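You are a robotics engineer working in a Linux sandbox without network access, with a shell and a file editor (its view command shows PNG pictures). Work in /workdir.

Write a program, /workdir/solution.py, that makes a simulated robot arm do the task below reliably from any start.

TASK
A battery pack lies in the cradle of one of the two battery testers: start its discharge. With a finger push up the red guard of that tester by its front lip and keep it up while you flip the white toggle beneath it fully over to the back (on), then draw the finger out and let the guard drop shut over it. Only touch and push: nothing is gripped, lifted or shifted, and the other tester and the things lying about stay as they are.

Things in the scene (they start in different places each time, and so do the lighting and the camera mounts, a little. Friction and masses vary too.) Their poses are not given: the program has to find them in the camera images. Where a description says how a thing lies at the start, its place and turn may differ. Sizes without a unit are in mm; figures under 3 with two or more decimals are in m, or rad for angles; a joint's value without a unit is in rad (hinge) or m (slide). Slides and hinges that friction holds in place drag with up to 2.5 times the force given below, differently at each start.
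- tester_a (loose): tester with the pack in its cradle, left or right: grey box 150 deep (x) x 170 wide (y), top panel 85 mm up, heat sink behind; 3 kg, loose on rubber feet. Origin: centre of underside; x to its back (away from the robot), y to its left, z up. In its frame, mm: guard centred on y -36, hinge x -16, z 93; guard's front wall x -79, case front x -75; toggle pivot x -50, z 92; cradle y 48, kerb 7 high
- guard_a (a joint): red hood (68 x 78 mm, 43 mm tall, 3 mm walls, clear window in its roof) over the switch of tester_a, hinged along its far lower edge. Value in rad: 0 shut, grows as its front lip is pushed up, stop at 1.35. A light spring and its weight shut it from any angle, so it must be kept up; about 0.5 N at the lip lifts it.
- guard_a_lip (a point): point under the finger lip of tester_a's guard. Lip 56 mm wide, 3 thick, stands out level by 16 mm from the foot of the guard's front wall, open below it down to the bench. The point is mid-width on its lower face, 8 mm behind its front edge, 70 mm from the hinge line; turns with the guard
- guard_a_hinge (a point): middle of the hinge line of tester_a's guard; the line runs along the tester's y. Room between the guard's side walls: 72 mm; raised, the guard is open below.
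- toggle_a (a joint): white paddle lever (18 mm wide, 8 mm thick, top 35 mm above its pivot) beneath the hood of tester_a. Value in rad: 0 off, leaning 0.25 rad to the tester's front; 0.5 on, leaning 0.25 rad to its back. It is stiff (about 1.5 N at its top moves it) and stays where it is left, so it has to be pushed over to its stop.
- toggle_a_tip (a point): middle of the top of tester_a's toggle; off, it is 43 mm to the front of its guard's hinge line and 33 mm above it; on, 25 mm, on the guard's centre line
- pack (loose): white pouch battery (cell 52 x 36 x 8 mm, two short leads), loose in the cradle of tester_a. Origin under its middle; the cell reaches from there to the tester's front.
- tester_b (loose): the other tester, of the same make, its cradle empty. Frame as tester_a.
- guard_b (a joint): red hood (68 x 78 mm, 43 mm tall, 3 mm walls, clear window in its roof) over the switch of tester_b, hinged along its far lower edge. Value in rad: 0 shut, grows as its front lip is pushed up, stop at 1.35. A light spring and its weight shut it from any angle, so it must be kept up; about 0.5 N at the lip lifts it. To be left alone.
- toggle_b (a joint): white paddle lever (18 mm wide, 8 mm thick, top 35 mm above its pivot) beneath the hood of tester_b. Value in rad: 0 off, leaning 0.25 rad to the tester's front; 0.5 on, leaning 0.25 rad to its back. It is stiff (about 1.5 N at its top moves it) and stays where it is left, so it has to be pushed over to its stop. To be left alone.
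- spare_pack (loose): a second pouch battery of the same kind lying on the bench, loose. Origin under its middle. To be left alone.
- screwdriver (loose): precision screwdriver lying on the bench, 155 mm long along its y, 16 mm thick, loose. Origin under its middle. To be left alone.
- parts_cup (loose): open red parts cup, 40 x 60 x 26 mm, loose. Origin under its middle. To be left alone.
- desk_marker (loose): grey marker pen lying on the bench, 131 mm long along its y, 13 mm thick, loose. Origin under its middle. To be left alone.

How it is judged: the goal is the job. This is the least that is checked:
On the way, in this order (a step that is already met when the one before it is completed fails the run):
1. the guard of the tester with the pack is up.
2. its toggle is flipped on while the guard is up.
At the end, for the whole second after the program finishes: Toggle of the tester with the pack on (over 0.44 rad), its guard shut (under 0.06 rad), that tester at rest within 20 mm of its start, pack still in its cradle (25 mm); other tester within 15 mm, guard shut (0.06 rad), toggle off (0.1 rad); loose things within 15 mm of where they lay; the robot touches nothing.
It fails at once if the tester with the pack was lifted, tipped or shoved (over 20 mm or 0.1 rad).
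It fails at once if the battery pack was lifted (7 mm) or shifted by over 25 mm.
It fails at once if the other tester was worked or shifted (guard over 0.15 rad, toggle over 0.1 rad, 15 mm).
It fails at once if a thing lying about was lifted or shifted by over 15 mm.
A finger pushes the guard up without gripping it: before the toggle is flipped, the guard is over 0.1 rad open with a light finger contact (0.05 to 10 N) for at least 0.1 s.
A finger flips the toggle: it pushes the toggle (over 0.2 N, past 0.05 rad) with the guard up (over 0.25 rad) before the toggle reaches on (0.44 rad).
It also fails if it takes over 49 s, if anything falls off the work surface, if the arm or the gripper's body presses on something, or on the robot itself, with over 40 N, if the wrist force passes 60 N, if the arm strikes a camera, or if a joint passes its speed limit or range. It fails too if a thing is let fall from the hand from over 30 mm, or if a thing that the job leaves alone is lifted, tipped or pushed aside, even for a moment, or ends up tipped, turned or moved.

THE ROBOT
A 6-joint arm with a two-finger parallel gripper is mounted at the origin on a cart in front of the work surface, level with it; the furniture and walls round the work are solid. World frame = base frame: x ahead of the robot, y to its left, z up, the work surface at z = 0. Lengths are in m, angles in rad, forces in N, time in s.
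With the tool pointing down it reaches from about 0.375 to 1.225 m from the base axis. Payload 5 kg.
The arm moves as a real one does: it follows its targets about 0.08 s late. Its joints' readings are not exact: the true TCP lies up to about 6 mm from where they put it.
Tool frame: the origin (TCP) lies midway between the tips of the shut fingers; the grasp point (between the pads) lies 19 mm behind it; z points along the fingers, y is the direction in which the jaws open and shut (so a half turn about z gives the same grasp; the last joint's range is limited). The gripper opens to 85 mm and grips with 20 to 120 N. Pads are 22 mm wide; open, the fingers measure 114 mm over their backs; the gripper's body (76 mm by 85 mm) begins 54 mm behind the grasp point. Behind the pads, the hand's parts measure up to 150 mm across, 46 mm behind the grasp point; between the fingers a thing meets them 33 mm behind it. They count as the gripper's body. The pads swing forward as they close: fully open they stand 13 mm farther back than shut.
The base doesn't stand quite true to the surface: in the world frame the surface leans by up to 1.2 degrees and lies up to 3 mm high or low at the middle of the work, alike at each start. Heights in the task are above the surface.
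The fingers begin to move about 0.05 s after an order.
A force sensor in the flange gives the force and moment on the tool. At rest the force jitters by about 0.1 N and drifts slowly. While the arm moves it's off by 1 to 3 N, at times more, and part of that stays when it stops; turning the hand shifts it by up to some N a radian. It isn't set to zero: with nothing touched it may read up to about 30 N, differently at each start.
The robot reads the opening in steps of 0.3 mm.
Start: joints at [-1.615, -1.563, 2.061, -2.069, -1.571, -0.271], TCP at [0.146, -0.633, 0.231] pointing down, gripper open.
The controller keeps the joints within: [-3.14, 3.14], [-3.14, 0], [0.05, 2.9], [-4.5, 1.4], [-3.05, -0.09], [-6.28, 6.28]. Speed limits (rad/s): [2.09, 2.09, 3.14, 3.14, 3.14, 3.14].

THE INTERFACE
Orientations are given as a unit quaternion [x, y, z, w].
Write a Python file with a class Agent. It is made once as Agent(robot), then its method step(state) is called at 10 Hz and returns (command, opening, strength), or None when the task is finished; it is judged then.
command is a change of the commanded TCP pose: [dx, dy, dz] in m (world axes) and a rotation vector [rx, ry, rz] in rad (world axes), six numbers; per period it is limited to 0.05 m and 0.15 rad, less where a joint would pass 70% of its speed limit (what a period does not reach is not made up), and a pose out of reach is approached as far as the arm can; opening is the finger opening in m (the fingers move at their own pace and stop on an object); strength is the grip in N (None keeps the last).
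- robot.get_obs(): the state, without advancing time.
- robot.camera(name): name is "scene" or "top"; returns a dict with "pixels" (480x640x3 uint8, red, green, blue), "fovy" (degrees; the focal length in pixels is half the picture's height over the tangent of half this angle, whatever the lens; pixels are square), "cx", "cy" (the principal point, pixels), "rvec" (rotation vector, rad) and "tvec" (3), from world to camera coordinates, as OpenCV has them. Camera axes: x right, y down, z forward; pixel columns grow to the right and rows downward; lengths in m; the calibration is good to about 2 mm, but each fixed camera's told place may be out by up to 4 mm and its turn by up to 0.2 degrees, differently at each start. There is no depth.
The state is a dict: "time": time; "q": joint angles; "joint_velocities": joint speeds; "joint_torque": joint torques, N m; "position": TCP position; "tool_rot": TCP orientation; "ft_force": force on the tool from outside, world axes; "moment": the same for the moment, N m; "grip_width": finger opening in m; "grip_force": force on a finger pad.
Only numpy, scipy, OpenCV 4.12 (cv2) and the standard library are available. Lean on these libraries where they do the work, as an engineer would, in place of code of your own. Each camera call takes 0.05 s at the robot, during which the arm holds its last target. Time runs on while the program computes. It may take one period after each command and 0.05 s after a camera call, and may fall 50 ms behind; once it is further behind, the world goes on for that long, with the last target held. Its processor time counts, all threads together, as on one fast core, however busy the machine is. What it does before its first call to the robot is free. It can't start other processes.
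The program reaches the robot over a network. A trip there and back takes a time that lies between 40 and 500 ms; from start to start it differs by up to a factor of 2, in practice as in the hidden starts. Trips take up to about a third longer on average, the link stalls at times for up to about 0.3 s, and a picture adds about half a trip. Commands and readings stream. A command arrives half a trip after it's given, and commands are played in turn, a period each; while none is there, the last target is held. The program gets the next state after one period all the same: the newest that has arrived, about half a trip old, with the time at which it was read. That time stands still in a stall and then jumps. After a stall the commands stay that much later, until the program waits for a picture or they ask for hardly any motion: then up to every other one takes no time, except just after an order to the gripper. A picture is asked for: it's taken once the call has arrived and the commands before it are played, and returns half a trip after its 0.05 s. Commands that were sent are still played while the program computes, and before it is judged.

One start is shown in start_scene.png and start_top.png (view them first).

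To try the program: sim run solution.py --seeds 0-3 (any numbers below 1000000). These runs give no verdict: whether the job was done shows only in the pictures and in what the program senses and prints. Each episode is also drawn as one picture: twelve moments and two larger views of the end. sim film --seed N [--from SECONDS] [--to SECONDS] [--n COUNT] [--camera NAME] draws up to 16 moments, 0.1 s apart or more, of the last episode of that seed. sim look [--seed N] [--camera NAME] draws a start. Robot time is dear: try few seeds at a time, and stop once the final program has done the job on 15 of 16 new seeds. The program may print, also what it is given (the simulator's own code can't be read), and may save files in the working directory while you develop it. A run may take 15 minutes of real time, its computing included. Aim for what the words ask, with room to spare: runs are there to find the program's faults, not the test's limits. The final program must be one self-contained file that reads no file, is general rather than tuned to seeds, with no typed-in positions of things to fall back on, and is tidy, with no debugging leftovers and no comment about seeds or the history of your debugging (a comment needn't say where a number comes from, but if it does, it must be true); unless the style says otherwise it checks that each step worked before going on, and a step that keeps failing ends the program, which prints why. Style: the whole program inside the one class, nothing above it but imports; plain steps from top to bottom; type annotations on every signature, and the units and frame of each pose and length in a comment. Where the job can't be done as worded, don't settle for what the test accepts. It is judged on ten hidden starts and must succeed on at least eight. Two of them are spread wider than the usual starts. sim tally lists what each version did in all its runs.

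View /workdir/start_scene.png

View /workdir/start_top.png

```bash
cd /workdir; ls -la; sim --help; sim run --help; sim look --help; sim film --help; nproc; python3 -V
```

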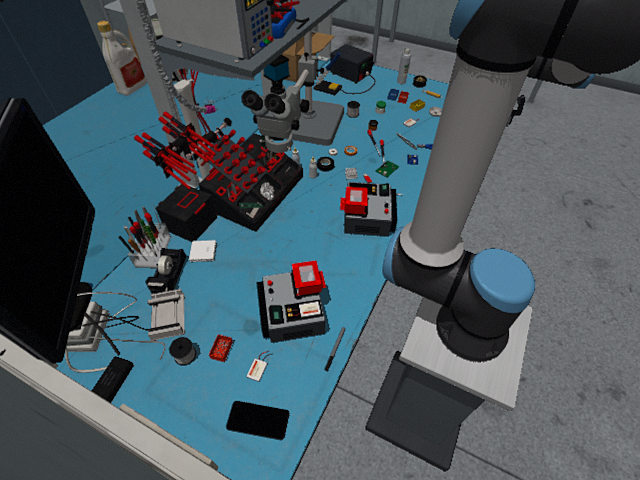

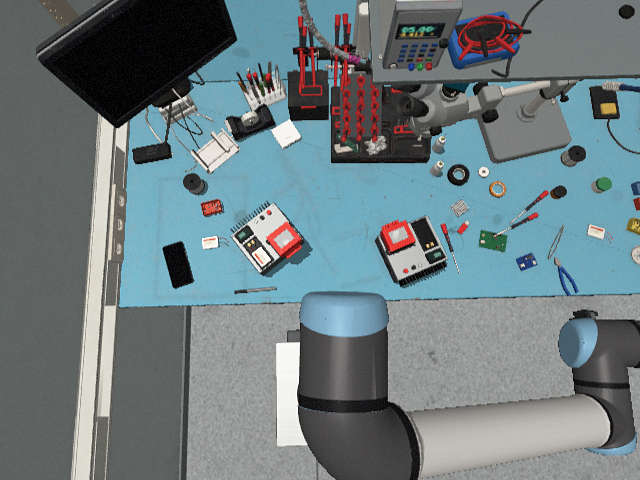

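```text
total 1064
drwxr-xr-x  3 agent agent   4096 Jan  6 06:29 .
drwxr-xr-x 23 root  root    4096 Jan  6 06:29 ..
drwxr-xr-x  2 agent agent   4096 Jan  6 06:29 pics
-rw-r--r--  1 agent agent 535240 Jan  1  1970 start_scene.png
-rw-r--r--  1 agent agent 539368 Jan  1  1970 start_top.png
usage: sim [-h] {run,look,film,tally} ...

positional arguments:
  {run,look,film,tally}

options:
  -h, --help            show this help message and exit
usage: sim run [-h] [--seeds SEEDS] [--film] program

positional arguments:
  program

options:
  -h, --help     show this help message and exit
  --seeds SEEDS
  --film
usage: sim look [-h] [--seed SEED] [--camera CAMERA]

options:
  -h, --help       show this help message and exit
  --seed SEED
  --camera CAMERA
usage: sim film [-h] [--seed SEED] [--from START] [--to STOP] [--n N]
                [--camera CAMERA]

options:
  -h, --help       show this help message and exit
  --seed SEED
  --from START
  --to STOP
  --n N
  --camera CAMERA
4
Python 3.13.15
```

```bash
cd /workdir; for s in 0 1 2 3 4 5; do sim look --seed $s --camera top; done; sim look --seed 1; ls pics; python3 -c "
import cv2
a=cv2.imread('start_top.png');b=cv2.imread('start_scene.png');print(a.shape)
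cv2.imwrite('z.png',cv2.vconcat([cv2.resize(a[185:305,215:465],None,fx=6,fy=6,interpolation=cv2.INTER_CUBIC),cv2.resize(b[170:350,200:450],None,fx=6,fy=6,interpolation=cv2.INTER_CUBIC)]))"
```

View /workdir/z.png

```text
picture: /workdir/pics/look_1.png
picture: /workdir/pics/look_2.png
picture: /workdir/pics/look_3.png
picture: /workdir/pics/look_4.png
picture: /workdir/pics/look_5.png
picture: /workdir/pics/look_6.png
picture: /workdir/pics/look_7.png
look_1.png
look_2.png
look_3.png
look_4.png
look_5.png
look_6.png
look_7.png
(480, 640, 3)
```

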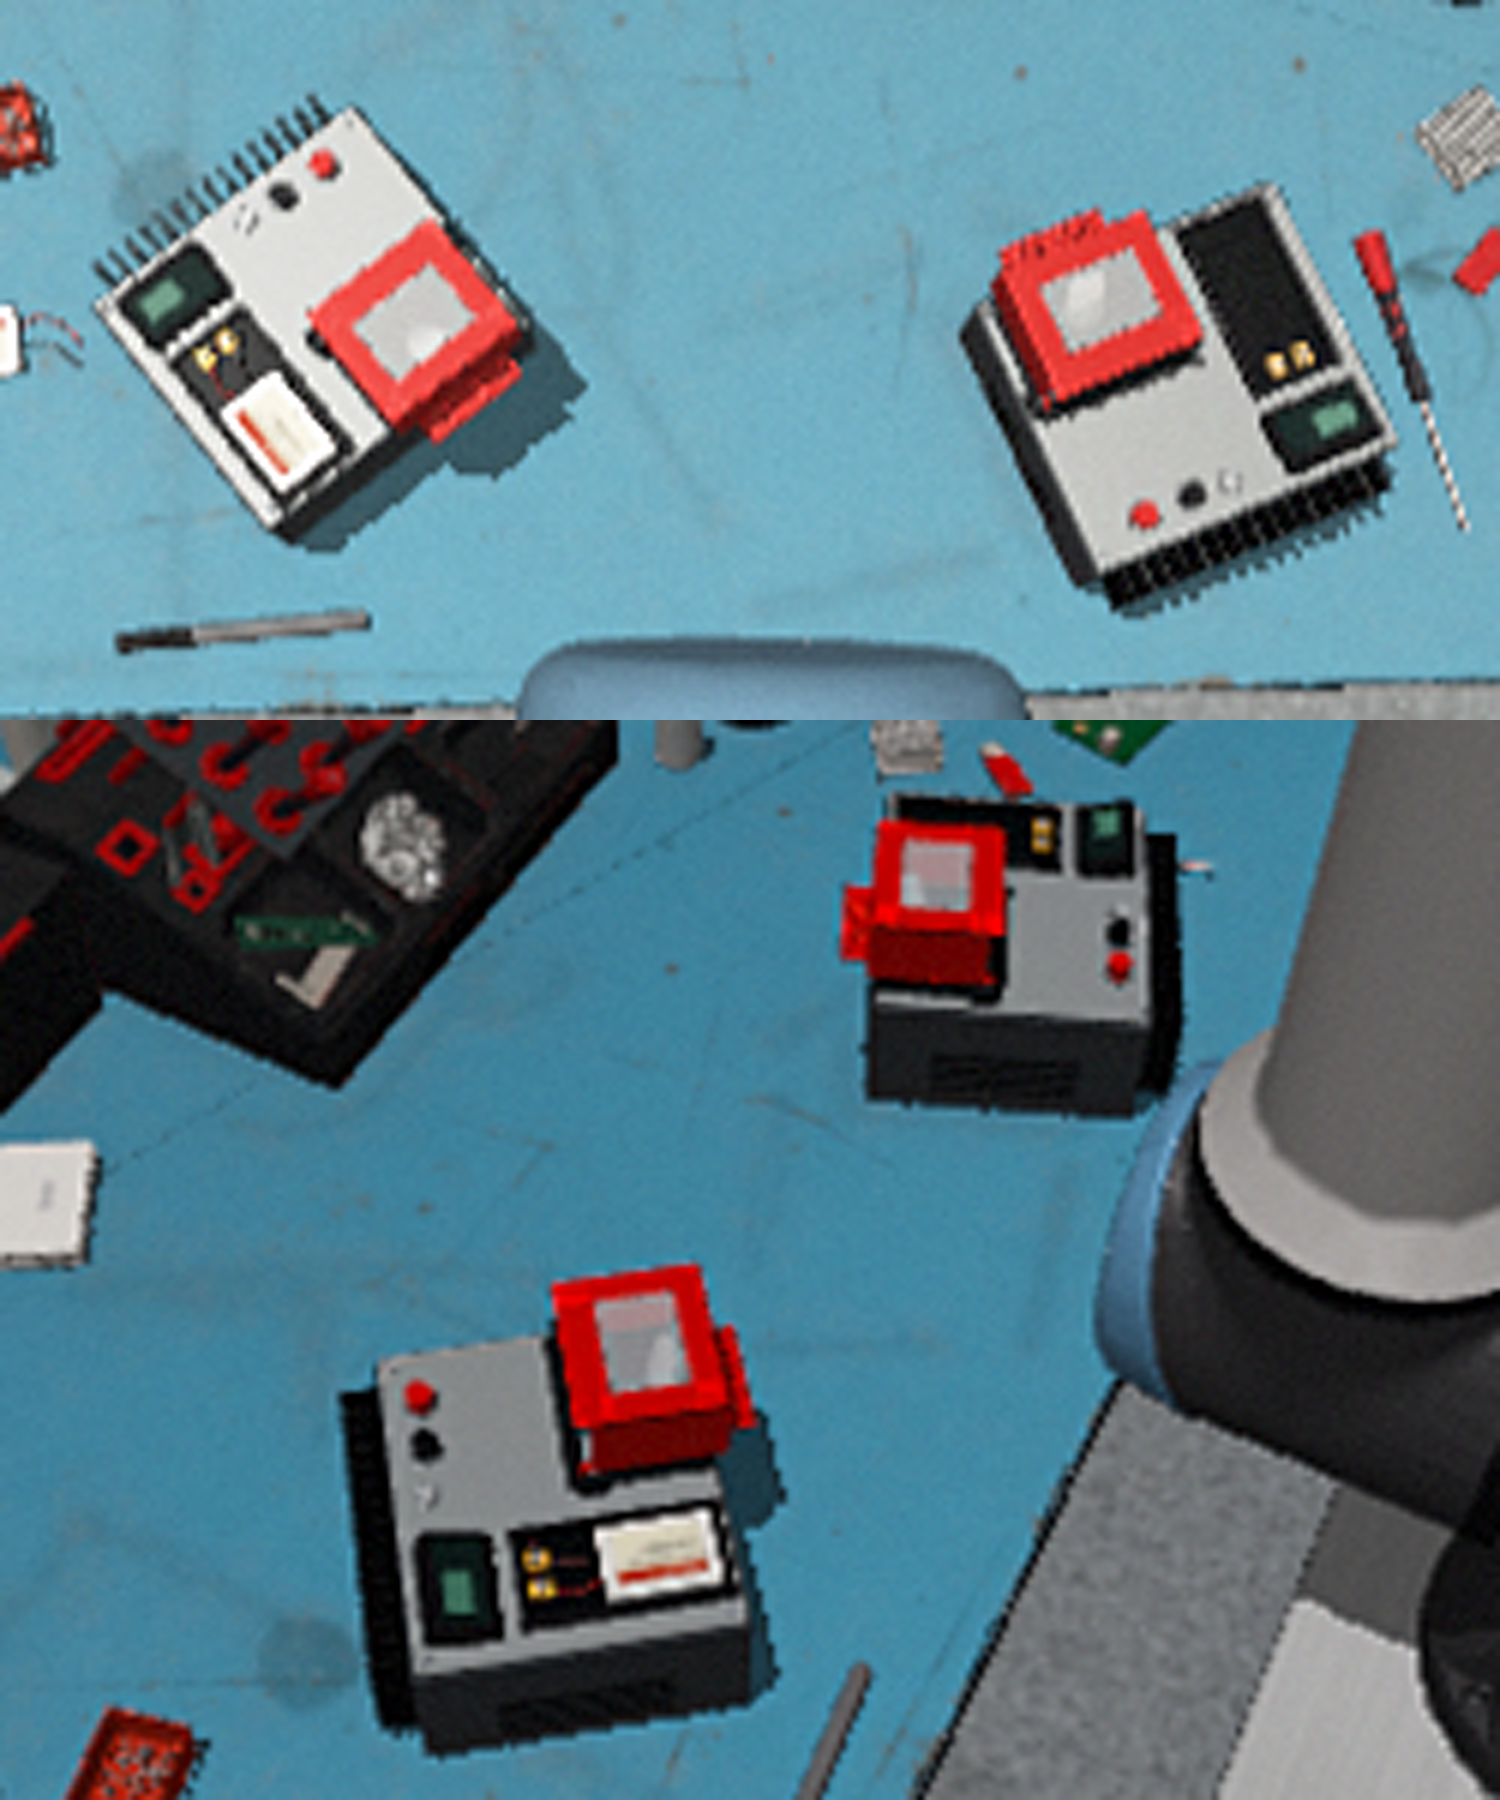

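```bash
cd /workdir; python3 -c "
import cv2
I=[cv2.imread(f'pics/look_{i}.png') for i in range(1,7)];print(I[0].shape)
cv2.imwrite('z.png',cv2.vconcat([cv2.hconcat(I[i:i+2]) for i in (0,2,4)]))"
```

View /workdir/z.png

```text
(480, 640, 3)
```

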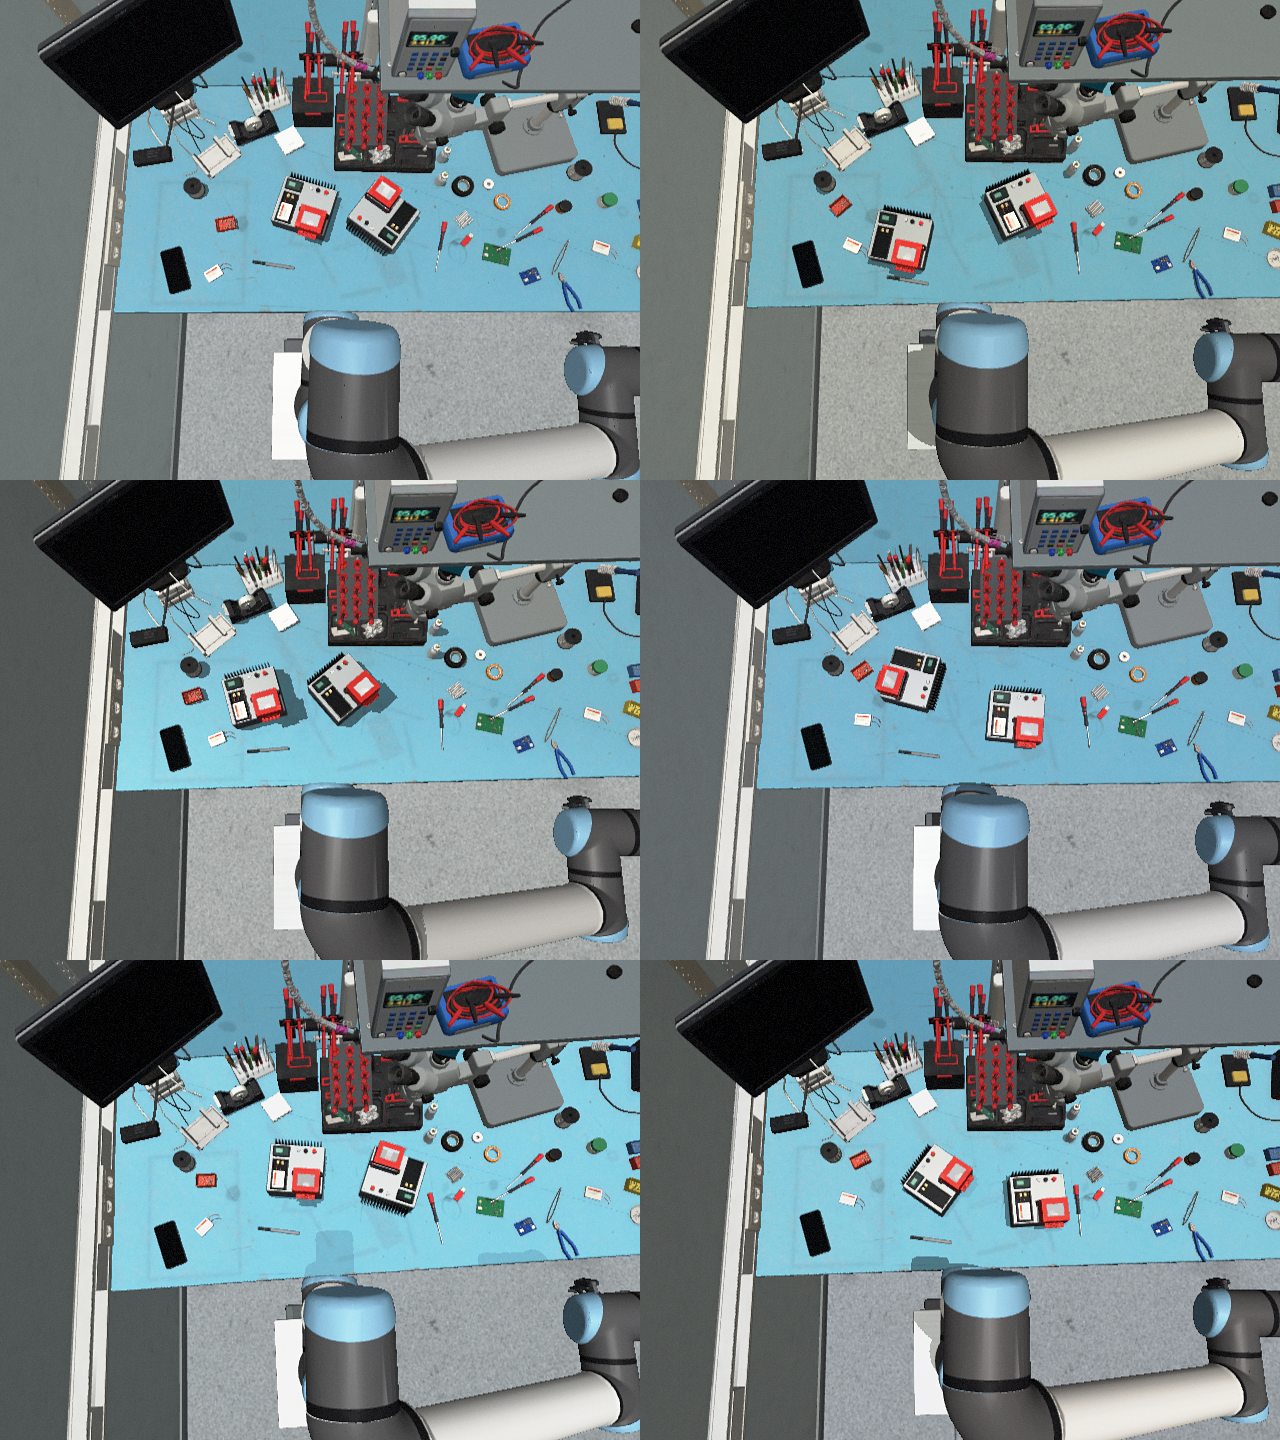

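```bash
cd /workdir; mkdir -p data; cat > probe.py <<'E'
import pickle, time, os
class Agent:
    def __init__(s, robot): s.r=robot
    def step(s, st):
        d={n:s.r.camera(n) for n in ('top','scene')}; d['state']=st
        print(st, s.r.get_obs()['time'])
        for n in ('top','scene'): print({k:v for k,v in d[n].items() if k!='pixels'})
        pickle.dump(d,open(f'data/p_{time.time():.3f}.pkl','wb'))
        return None
E
time sim run probe.py --seeds 0-7; ls data pics
```

```text
seed 0: ran (1.67 s)
  peaks (forces smoothed over 0.04 s; joint_speed as a share of its limit): {'wrist_N': 0.03, 'joint_speed': 0.0}
  printed:
    {'time': 0.0, 'q': array([-1.61500297, -1.56330143,  2.06120536, -2.06879887, -1.57080086,
           -0.27100757]), 'joint_velocities': array([ 0.00073914, -0.00015249, -0.00039631, -0.00087142, -0.00020198,
           -0.0001326 ]), 'joint_torque': array([ 9.22425290e-01, -4.33445778e+01, -4.10070790e+01, -4.08357726e+00,
            1.30356145e-02,  3.25631458e-03]), 'position': array([ 0.1461513 , -0.6333728 ,  0.23134358]), 'tool_rot': array([ 7.82579557e-01, -6.22550588e-01,  2.71260051e-05,  4.12381489e-05]), 'ft_force': array([  7.83948562,  15.06065834, -25.226166  ]), 'moment': array([ 0.52123858, -0.02916481,  0.14528544]), 'grip_force': 0.0, 'grip_width': 0.085446} 0.3333
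    {'fovy': 56.91943321069328, 'cx': 319.42563282134705, 'cy': 231.8566303539609, 'rvec': array([ 2.12328244, -2.12696084,  0.22132363]), 'tvec': array([0.02001521, 0.51452323, 1.31597467])}
    {'fovy': 62.629299811763225, 'cx': 319.7992095371123, 'cy': 239.21980141679765, 'rvec': array([ 0.58479667, -2.77528118,  0.9884476 ]), 'tvec': array([0.42894207, 0.21659989, 1.10032682])}
seed 1: ran (1.61 s)
  peaks (forces smoothed over 0.04 s; joint_speed as a share of its limit): {'wrist_N': 0.03, 'joint_speed': 0.0}
  printed:
    {'time': 0.0, 'q': array([-1.61499942, -1.56329817,  2.0612004 , -2.06880241, -1.57079986,
           -0.27099817]), 'joint_velocities': array([ 1.64676397e-05,  3.56947730e-04, -2.42179691e-04, -4.79975778e-04,
            1.80900151e-03,  7.79248359e-04]), 'joint_torque': array([ 9.24173762e-01, -4.33551508e+01, -4.10030884e+01, -4.08237986e+00,
            2.19454382e-02,  7.53959255e-03]), 'position': array([ 0.14615366, -0.63337627,  0.23134504]), 'tool_rot': array([ 7.82577737e-01, -6.22552875e-01,  2.90697742e-05,  4.30616037e-05]), 'ft_force': array([  2.24089362, -14.36263693,  -6.5050395 ]), 'moment': array([ 0.0398086 , -0.01400722,  0.05480016]), 'grip_force': 0.0, 'grip_width': 0.085446} 0.275
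    {'fovy': 56.91943321069328, 'cx': 319.42563282134705, 'cy': 231.8566303539609, 'rvec': array([ 2.12196607, -2.15952299,  0.20179174]), 'tvec': array([0.00759154, 0.48359316, 1.32500889])}
    {'fovy': 62.629299811763225, 'cx': 319.7992095371123, 'cy': 239.21980141679765, 'rvec': array([ 0.67002474, -2.75256797,  0.97866396]), 'tvec': array([0.46776987, 0.23146007, 1.09865783])}
seed 2: ran (1.68 s)
  peaks (forces smoothed over 0.04 s; joint_speed as a share of its limit): {'wrist_N': 0.03, 'joint_speed': 0.0}
  printed:
    {'time': 0.0, 'q': array([-1.61499464, -1.56329805,  2.06120269, -2.06879921, -1.57080372,
           -0.27099532]), 'joint_velocities': array([-1.13853803e-04, -2.95528957e-04,  1.31478980e-03, -5.94252255e-05,
            1.30262669e-03, -9.01034620e-04]), 'joint_torque': array([ 9.22454255e-01, -4.33622581e+01, -4.10073941e+01, -4.08373800e+00,
            1.37672306e-02, -5.77684625e-03]), 'position': array([ 0.14615567, -0.63337331,  0.23134316]), 'tool_rot': array([ 7.82578339e-01, -6.22552119e-01,  2.58578601e-05,  4.19258906e-05]), 'ft_force': array([ -0.58619916,  -5.46905307, -21.64971037]), 'moment': array([ 0.08852925, -0.33186811,  0.08242301]), 'grip_force': 0.0, 'grip_width': 0.085446} 0.3417
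    {'fovy': 56.91943321069328, 'cx': 319.42563282134705, 'cy': 231.8566303539609, 'rvec': array([ 2.09528148, -2.15530841,  0.20797316]), 'tvec': array([0.02070967, 0.49794233, 1.34493329])}
    {'fovy': 62.629299811763225, 'cx': 319.7992095371123, 'cy': 239.21980141679765, 'rvec': array([ 0.65711871, -2.76289035,  0.98354523]), 'tvec': array([0.43085991, 0.23877388, 1.1029163 ])}
seed 3: ran (1.63 s)
  peaks (forces smoothed over 0.04 s; joint_speed as a share of its limit): {'wrist_N': 0.03, 'joint_speed': 0.0}
  printed:
    {'time': 0.0, 'q': array([-1.61499809, -1.56329869,  2.06119914, -2.06879961, -1.57079508,
           -0.27100004]), 'joint_velocities': array([-0.00028596,  0.00069488,  0.00076459,  0.0001486 ,  0.00046295,
           -0.00065562]), 'joint_torque': array([ 9.15705865e-01, -4.33741990e+01, -4.10092105e+01, -4.07469220e+00,
            1.75720329e-02, -1.12512450e-03]), 'position': array([ 0.1461559 , -0.633376  ,  0.23134581]), 'tool_rot': array([ 7.82578736e-01, -6.22551620e-01,  3.07050326e-05,  4.12445625e-05]), 'ft_force': array([ 7.11019556, -0.01127191,  0.6978273 ]), 'moment': array([-0.01116746, -0.09048954,  0.06218596]), 'grip_force': 0.0, 'grip_width': 0.085446} 0.3
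    {'fovy': 56.91943321069328, 'cx': 319.42563282134705, 'cy': 231.8566303539609, 'rvec': array([ 2.11918626, -2.14449983,  0.19613284]), 'tvec': array([0.01417424, 0.49697441, 1.34309294])}
    {'fovy': 62.629299811763225, 'cx': 319.7992095371123, 'cy': 239.21980141679765, 'rvec': array([ 0.68702756, -2.76312947,  0.9837706 ]), 'tvec': array([0.43928642, 0.24255786, 1.11047152])}
seed 4: ran (1.77 s)
  peaks (forces smoothed over 0.04 s; joint_speed as a share of its limit): {'wrist_N': 0.03, 'joint_speed': 0.0}
  printed:
    {'time': 0.0, 'q': array([-1.61499858, -1.56329802,  2.06120169, -2.06879676, -1.57079912,
           -0.27100029]), 'joint_velocities': array([ 0.00010234,  0.00042019,  0.00035298, -0.00090296,  0.00018706,
            0.00011598]), 'joint_torque': array([ 9.21048112e-01, -4.33685140e+01, -4.10092467e+01, -4.08054055e+00,
            6.55646601e-03, -4.38106389e-03]), 'position': array([ 0.14615451, -0.6333738 ,  0.23134347]), 'tool_rot': array([ 7.82578656e-01, -6.22551720e-01,  2.72900333e-05,  3.99785175e-05]), 'ft_force': array([-17.71531464,  -1.49742652,  -5.34956161]), 'moment': array([-0.08617382,  0.48843241,  0.1595339 ]), 'grip_force': 0.0, 'grip_width': 0.085446} 0.4083
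    {'fovy': 56.91943321069328, 'cx': 319.42563282134705, 'cy': 231.8566303539609, 'rvec': array([ 2.04729934, -2.19841412,  0.22439308]), 'tvec': array([0.03295806, 0.51851262, 1.30897569])}
    {'fovy': 62.629299811763225, 'cx': 319.7992095371123, 'cy': 239.21980141679765, 'rvec': array([ 0.65699076, -2.76655905,  0.98558941]), 'tvec': array([0.4502038 , 0.23695081, 1.12401682])}
seed 5: ran (1.72 s)
  peaks (forces smoothed over 0.04 s; joint_speed as a share of its limit): {'wrist_N': 0.03, 'joint_speed': 0.0}
  printed:
    {'time': 0.0, 'q': array([-1.61499782, -1.56330179,  2.06120076, -2.06880503, -1.57079844,
           -0.27100475]), 'joint_velocities': array([ 0.00050053,  0.00127565,  0.00014074, -0.00136923,  0.00099148,
           -0.00014904]), 'joint_torque': array([ 9.21845651e-01, -4.33832917e+01, -4.10173226e+01, -4.07682429e+00,
            4.39242146e-03,  3.78493235e-03]), 'position': array([ 0.14615507, -0.63337642,  0.2313474 ]), 'tool_rot': array([ 7.82580284e-01, -6.22549674e-01,  3.13683067e-05,  4.50236157e-05]), 'ft_force': array([  3.44352744, -17.71331097,  -3.46452255]), 'moment': array([-1.20072616, -0.12099879, -0.58187847]), 'grip_force': 0.0, 'grip_width': 0.085446} 0.375
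    {'fovy': 56.91943321069328, 'cx': 319.42563282134705, 'cy': 231.8566303539609, 'rvec': array([ 2.0838531 , -2.15731261,  0.22708521]), 'tvec': array([0.02104858, 0.50619629, 1.34070119])}
    {'fovy': 62.629299811763225, 'cx': 319.7992095371123, 'cy': 239.21980141679765, 'rvec': array([ 0.66038452, -2.73215821,  1.01081402]), 'tvec': array([0.46767638, 0.24794312, 1.09652648])}
seed 6: ran (1.61 s)
  peaks (forces smoothed over 0.04 s; joint_speed as a share of its limit): {'wrist_N': 0.03, 'joint_speed': 0.0}
  printed:
    {'time': 0.0, 'q': array([-1.61500329, -1.56330237,  2.06120063, -2.06880113, -1.5708049 ,
           -0.27099594]), 'joint_velocities': array([-0.00034839,  0.00107374,  0.00072722, -0.00098547,  0.0003346 ,
            0.00019395]), 'joint_torque': array([ 9.18540897e-01, -4.33693651e+01, -4.10079275e+01, -4.07298459e+00,
            2.14837360e-02,  3.63655605e-03]), 'position': array([ 0.14614978, -0.63337606,  0.23134738]), 'tool_rot': array([ 7.82575836e-01, -6.22555265e-01,  2.78191247e-05,  4.56337327e-05]), 'ft_force': array([-7.85882046, 20.04414267,  2.23071243]), 'moment': array([ 0.62133451,  0.29692343, -0.5266199 ]), 'grip_force': 0.0, 'grip_width': 0.085446} 0.275
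    {'fovy': 56.91943321069328, 'cx': 319.42563282134705, 'cy': 231.8566303539609, 'rvec': array([ 2.1533526 , -2.10289228,  0.20524338]), 'tvec': array([-0.01366343,  0.49267398,  1.34666616])}
    {'fovy': 62.629299811763225, 'cx': 319.7992095371123, 'cy': 239.21980141679765, 'rvec': array([ 0.6090552 , -2.76332914,  0.99043886]), 'tvec': array([0.46419574, 0.23021387, 1.12496645])}
seed 7: ran (1.72 s)
  peaks (forces smoothed over 0.04 s; joint_speed as a share of its limit): {'wrist_N': 0.03, 'joint_speed': 0.0}
  printed:
    {'time': 0.0, 'q': array([-1.61500199, -1.5632979 ,  2.06119988, -2.06880639, -1.57079909,
           -0.2710036 ]), 'joint_velocities': array([-0.00020017,  0.0002122 ,  0.00070544, -0.00034237,  0.00153594,
           -0.00073668]), 'joint_torque': array([ 9.20838750e-01, -4.33602744e+01, -4.10144628e+01, -4.06529518e+00,
            7.58910512e-03, -1.11818589e-02]), 'position': array([ 0.14615219, -0.63337811,  0.23134568]), 'tool_rot': array([ 7.82578627e-01, -6.22551757e-01,  3.06255059e-05,  4.45503713e-05]), 'ft_force': array([  4.21299553, -14.07689109,   1.55794127]), 'moment': array([-0.33038757, -0.11591964, -0.1230724 ]), 'grip_force': 0.0, 'grip_width': 0.085446} 0.375
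    {'fovy': 56.91943321069328, 'cx': 319.42563282134705, 'cy': 231.8566303539609, 'rvec': array([ 2.13225018, -2.15965584,  0.23050185]), 'tvec': array([-0.01071304,  0.49341417,  1.31780197])}
    {'fovy': 62.629299811763225, 'cx': 319.7992095371123, 'cy': 239.21980141679765, 'rvec': array([ 0.66232148, -2.72712118,  1.01737841]), 'tvec': array([0.44182262, 0.26004742, 1.08508169])}
8 run
data:
p_1799217025.392.pkl
p_1799217025.409.pkl
p_1799217025.416.pkl
p_1799217025.596.pkl
p_1799217029.699.pkl
p_1799217030.036.pkl
p_1799217030.772.pkl
p_1799217030.909.pkl

pics:
look_1.png
look_2.png
look_3.png
look_4.png
look_5.png
look_6.png
look_7.png

real	0m9.620s
user	0m0.025s
sys	0m0.000s
```

```bash
cd /workdir; cat > common.py <<'E'
import pickle,glob,numpy as np,cv2
def load(p='data/p_*.pkl'): return [pickle.load(open(f,'rb')) for f in sorted(glob.glob(p))]
def K(c):
    f=240/np.tan(np.radians(c['fovy'])/2); return np.array([[f,0,c['cx']],[0,f,c['cy']],[0,0,1]])
def proj(c,P):
    R=cv2.Rodrigues(c['rvec'])[0]; q=(P@R.T+c['tvec'])@K(c).T; return q[...,:2]/q[...,2:]
def rect(c,z,x0,x1,y0,y1,res,pose=(0,0,0)):
    X,Y=np.meshgrid(np.arange(x1,x0,-res),np.arange(y1,y0,-res),indexing='ij')
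    co,si=np.cos(pose[2]),np.sin(pose[2])
    uv=proj(c,np.stack([pose[0]+co*X-si*Y,pose[1]+si*X+co*Y,X*0+z],-1)).astype(np.float32)
    return cv2.remap(c['pixels'][...,::-1],uv,None,cv2.INTER_CUBIC)
E
python3 -c "
from common import *
D=load()
for n in ('top','scene'):
  c=D[0][n];R=cv2.Rodrigues(c['rvec'])[0];print(-R.T@c['tvec'])
cv2.imwrite('z.png',cv2.vconcat([cv2.hconcat([rect(d[n],.085,.2,.7,-.4,.45,.001) for n in ('top','scene')]) for d in D[:4]]))
"
```

View /workdir/z.png

```text
[0.23767451 0.01949726 1.4143379 ]
[0.17609549 0.6542031  1.00004314]
```

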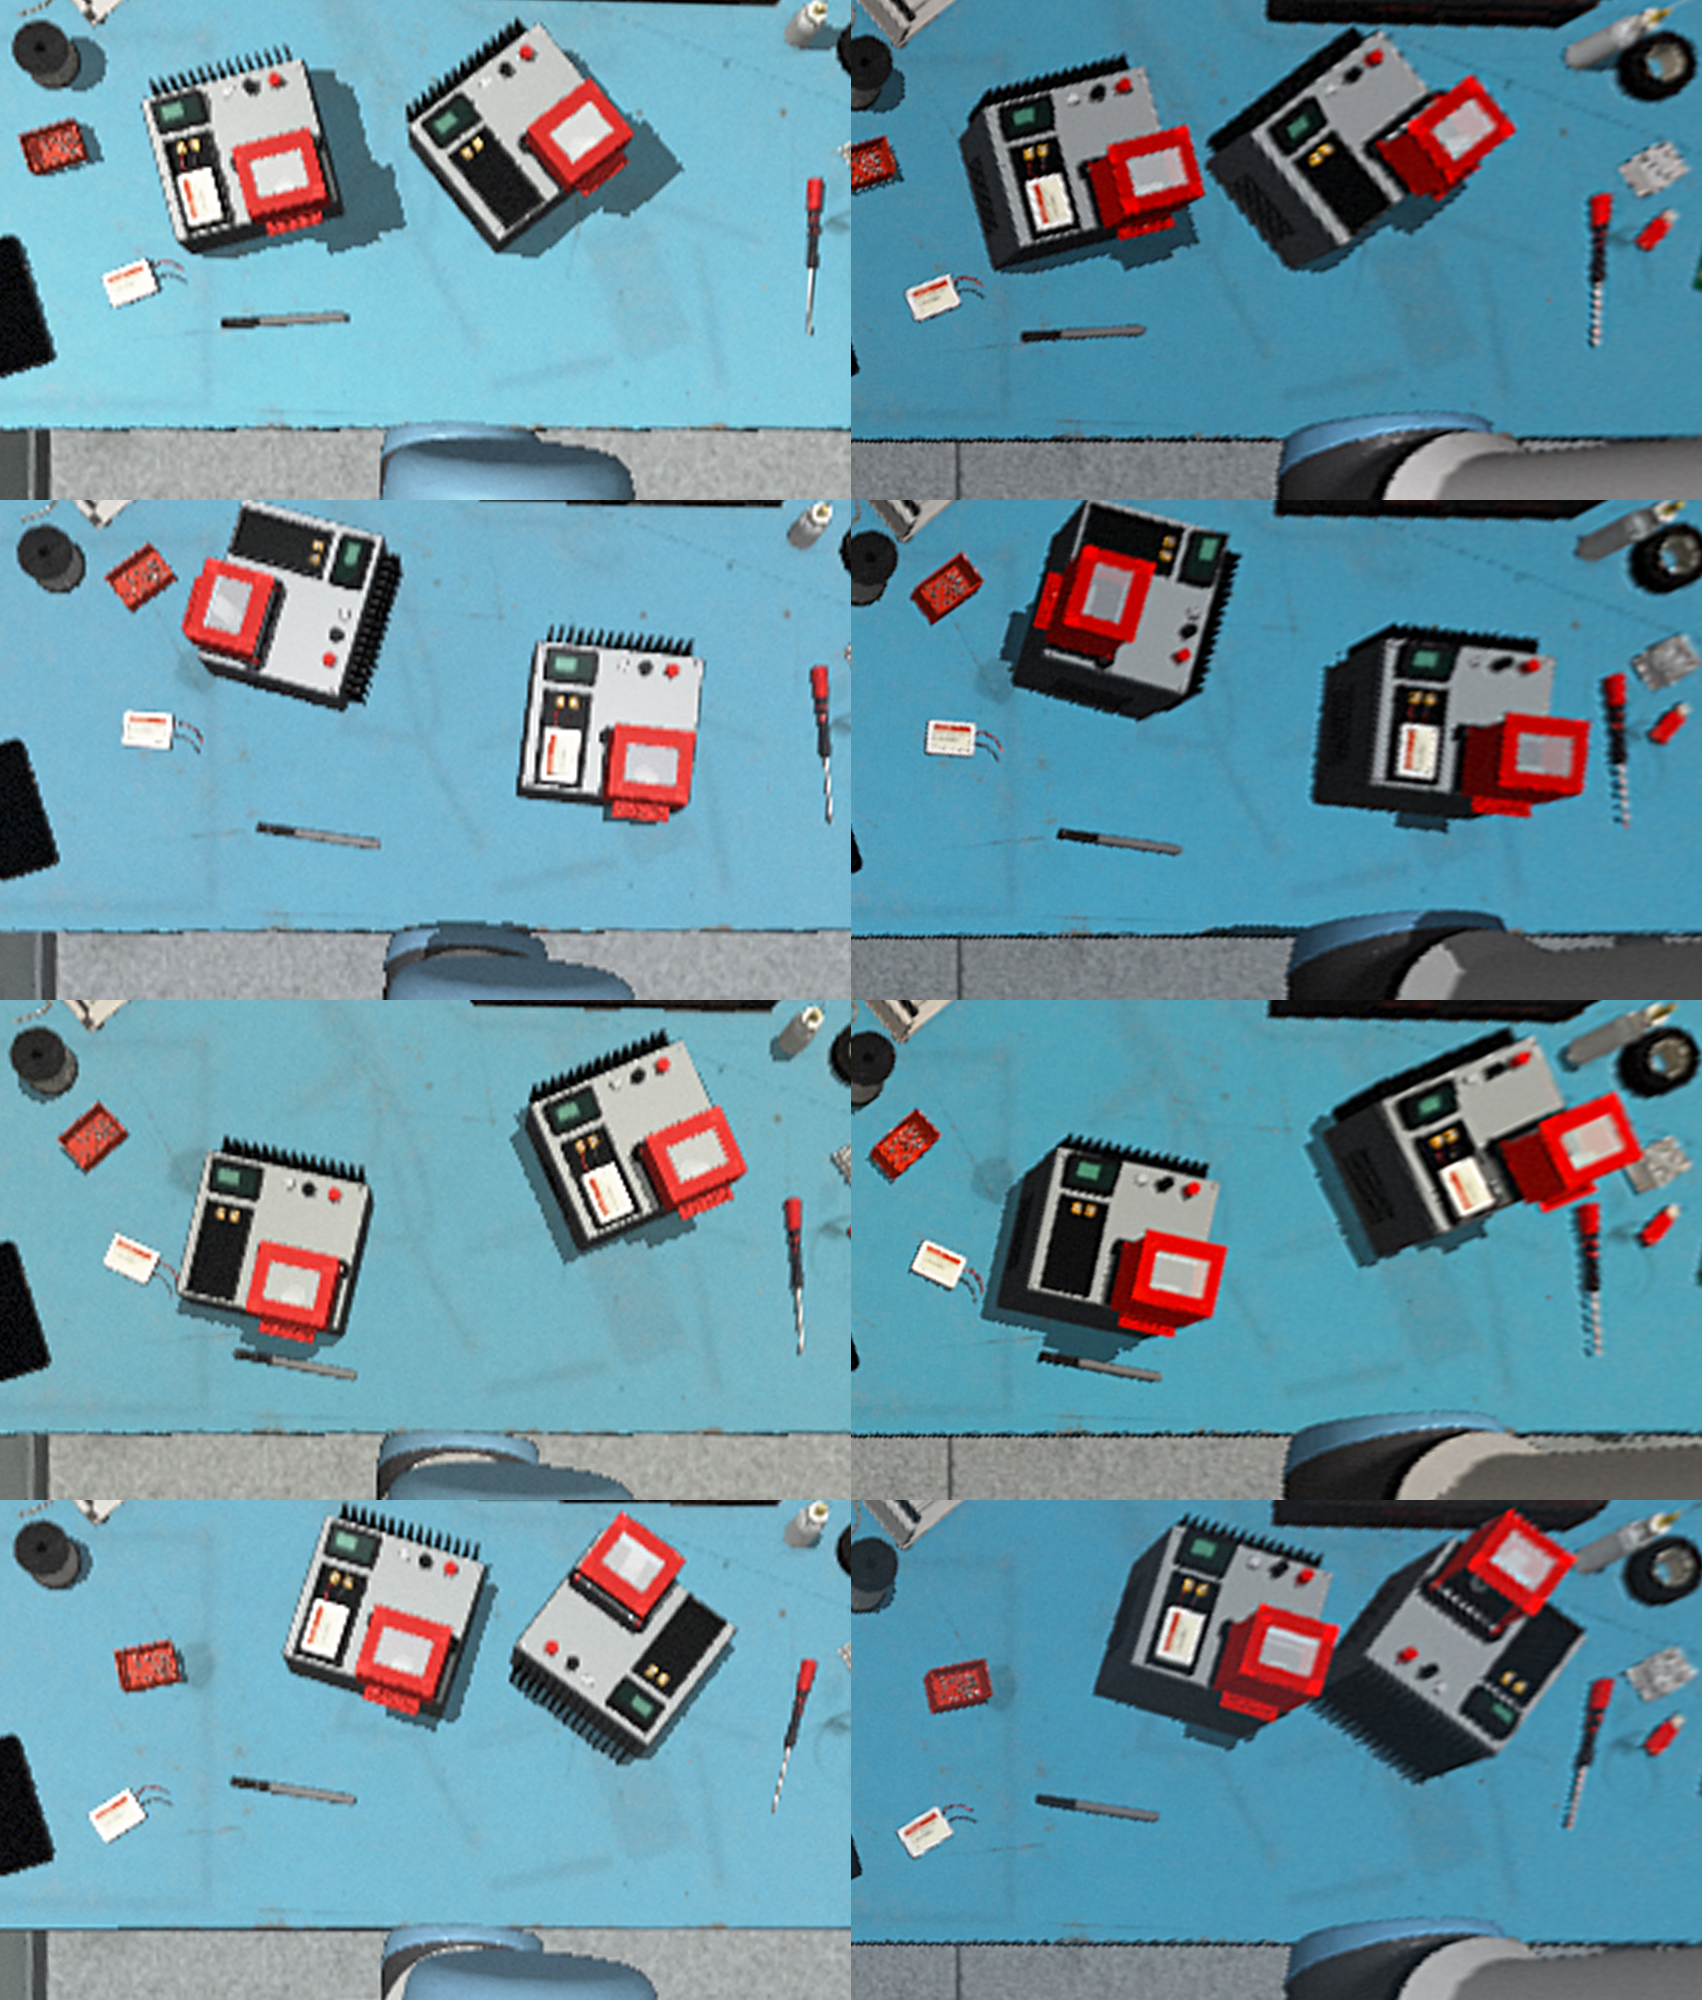

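```bash
cd /workdir; cat > lay.py <<'E'
from common import *
from scipy.optimize import minimize
from scipy.ndimage import map_coordinates
D=load()
def box(x0,x1,y0,y1,z,s=4):
    X,Y=np.meshgrid(np.arange(x0,x1+.1,s),np.arange(y0,y1+.1,s));return np.c_[X.ravel(),Y.ravel(),X.ravel()*0+z]/1e3
def W(p,P):
    c,s=np.cos(p[2]),np.sin(p[2]);return P@np.array([[c,s,0],[-s,c,0],[0,0,1]])+[p[0],p[1],0]
def edges(x0,x1,y0,y1,z,d=2.5,sides='fbrl'):
    I=[];O=[]
    xs=np.arange(x0+3,x1-2,3);ys=np.arange(y0+3,y1-2,3)
    for sd in sides:
        if sd in 'fb':
            x,s=(x0,1) if sd=='f' else (x1,-1)
            I+=[(x+s*d,y,z) for y in ys];O+=[(x-s*d,y,z) for y in ys]
        else:
            y,s=(y0,1) if sd=='r' else (y1,-1)
            I+=[(x,y+s*d,z) for x in xs];O+=[(x,y-s*d,z) for x in xs]
    return np.array(I)/1e3,np.array(O)/1e3
out=[]
for d in D:
    c=d['top'];im=c['pixels'].astype(float);red=im[...,0]-im[...,1:].max(-1);lit=im[...,0]
    S=lambda F,P:map_coordinates(F,proj(c,P)[:,::-1].T,order=1)
    r=rect(c,.133,.25,.75,-.4,.4,.002).astype(int);m=(r[...,2]-r[...,:2].max(-1)>60).astype(np.uint8)
    for k in cv2.findContours(m,cv2.RETR_EXTERNAL,cv2.CHAIN_APPROX_NONE)[0]:
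        if cv2.contourArea(k)*4<4000: continue
        u,v=k[:,0].mean(0);g=np.array([.75-v*.002,.4-u*.002])
        pan=box(5,45,-78,0,85);I,O=edges(-75,75,-85,85,85)
        best=max(((S(lit,W(p,pan)).mean()-S(lit,W(p,box(0,10,35,60,85))).mean(),p) for a in np.arange(0,6.28,.05) for p in [[*(g-W([0,0,a],np.array([-.047,-.036,0]))[:2]),a]]),key=lambda t:t[0])[1]
        r0=min((minimize(lambda p:-(S(lit,W(p*[.01,.01,.1],I))-S(lit,W(p*[.01,.01,.1],O))).mean(),(np.array(best)+[0,0,da])/[.01,.01,.1],method='Powell') for da in (-.15,-.07,0,.07,.15)),key=lambda r:r.fun)
        p=r0.x*[.01,.01,.1];pack=S(lit,W(p,box(-50,-20,40,56,95))).mean()
        print(p.round(4),round(r0.fun),round(pack));out.append((d,p,pack>120))
rows=[]
for z in (.085,.133):
  rows.append(cv2.hconcat([np.mean([rect(d[n],z,-.11,.11,-.11,.11,.00025,p) for d,p,k in out if k==kk],0).astype(np.uint8) for n,kk in (('top',True),('top',False))]))
im=cv2.vconcat(rows)
for i in range(0,1760,40):
    for j in range(0,1760,40): cv2.circle(im,(i,j),2 if (i%880==440 or j%880==440) else 1,(0,255,255),-1)
cv2.imwrite('z.png',im)
E
python3 lay.py
```

View /workdir/z.png

```text
[0.549  0.2131 0.2473] -54 245
[ 0.5699 -0.0702  0.6855] -99 25
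[ 0.4774 -0.1632  6.1753] -87 247
[0.6043 0.1623 4.4343] -72 38
[0.4608 0.1801 6.0622] -87 26
[ 0.562  -0.1882  0.4146] -93 247
[0.5905 0.0684 5.9746] -56 243
[ 0.5838 -0.1881  2.5062] -39 49
[0.5898 0.0668 6.135 ] -64 243
[ 0.5461 -0.2341  2.7556] -64 32
[ 0.472  -0.2385  0.0427] -105 242
[0.5492 0.0704 0.9385] -93 48
[ 0.5445 -0.1054  5.8993] -47 65
[0.6631 0.1514 0.0871] -49 221
[0.4837 0.1751 0.2682] -55 41
[ 0.5068 -0.0611  0.041 ] -65 230
```

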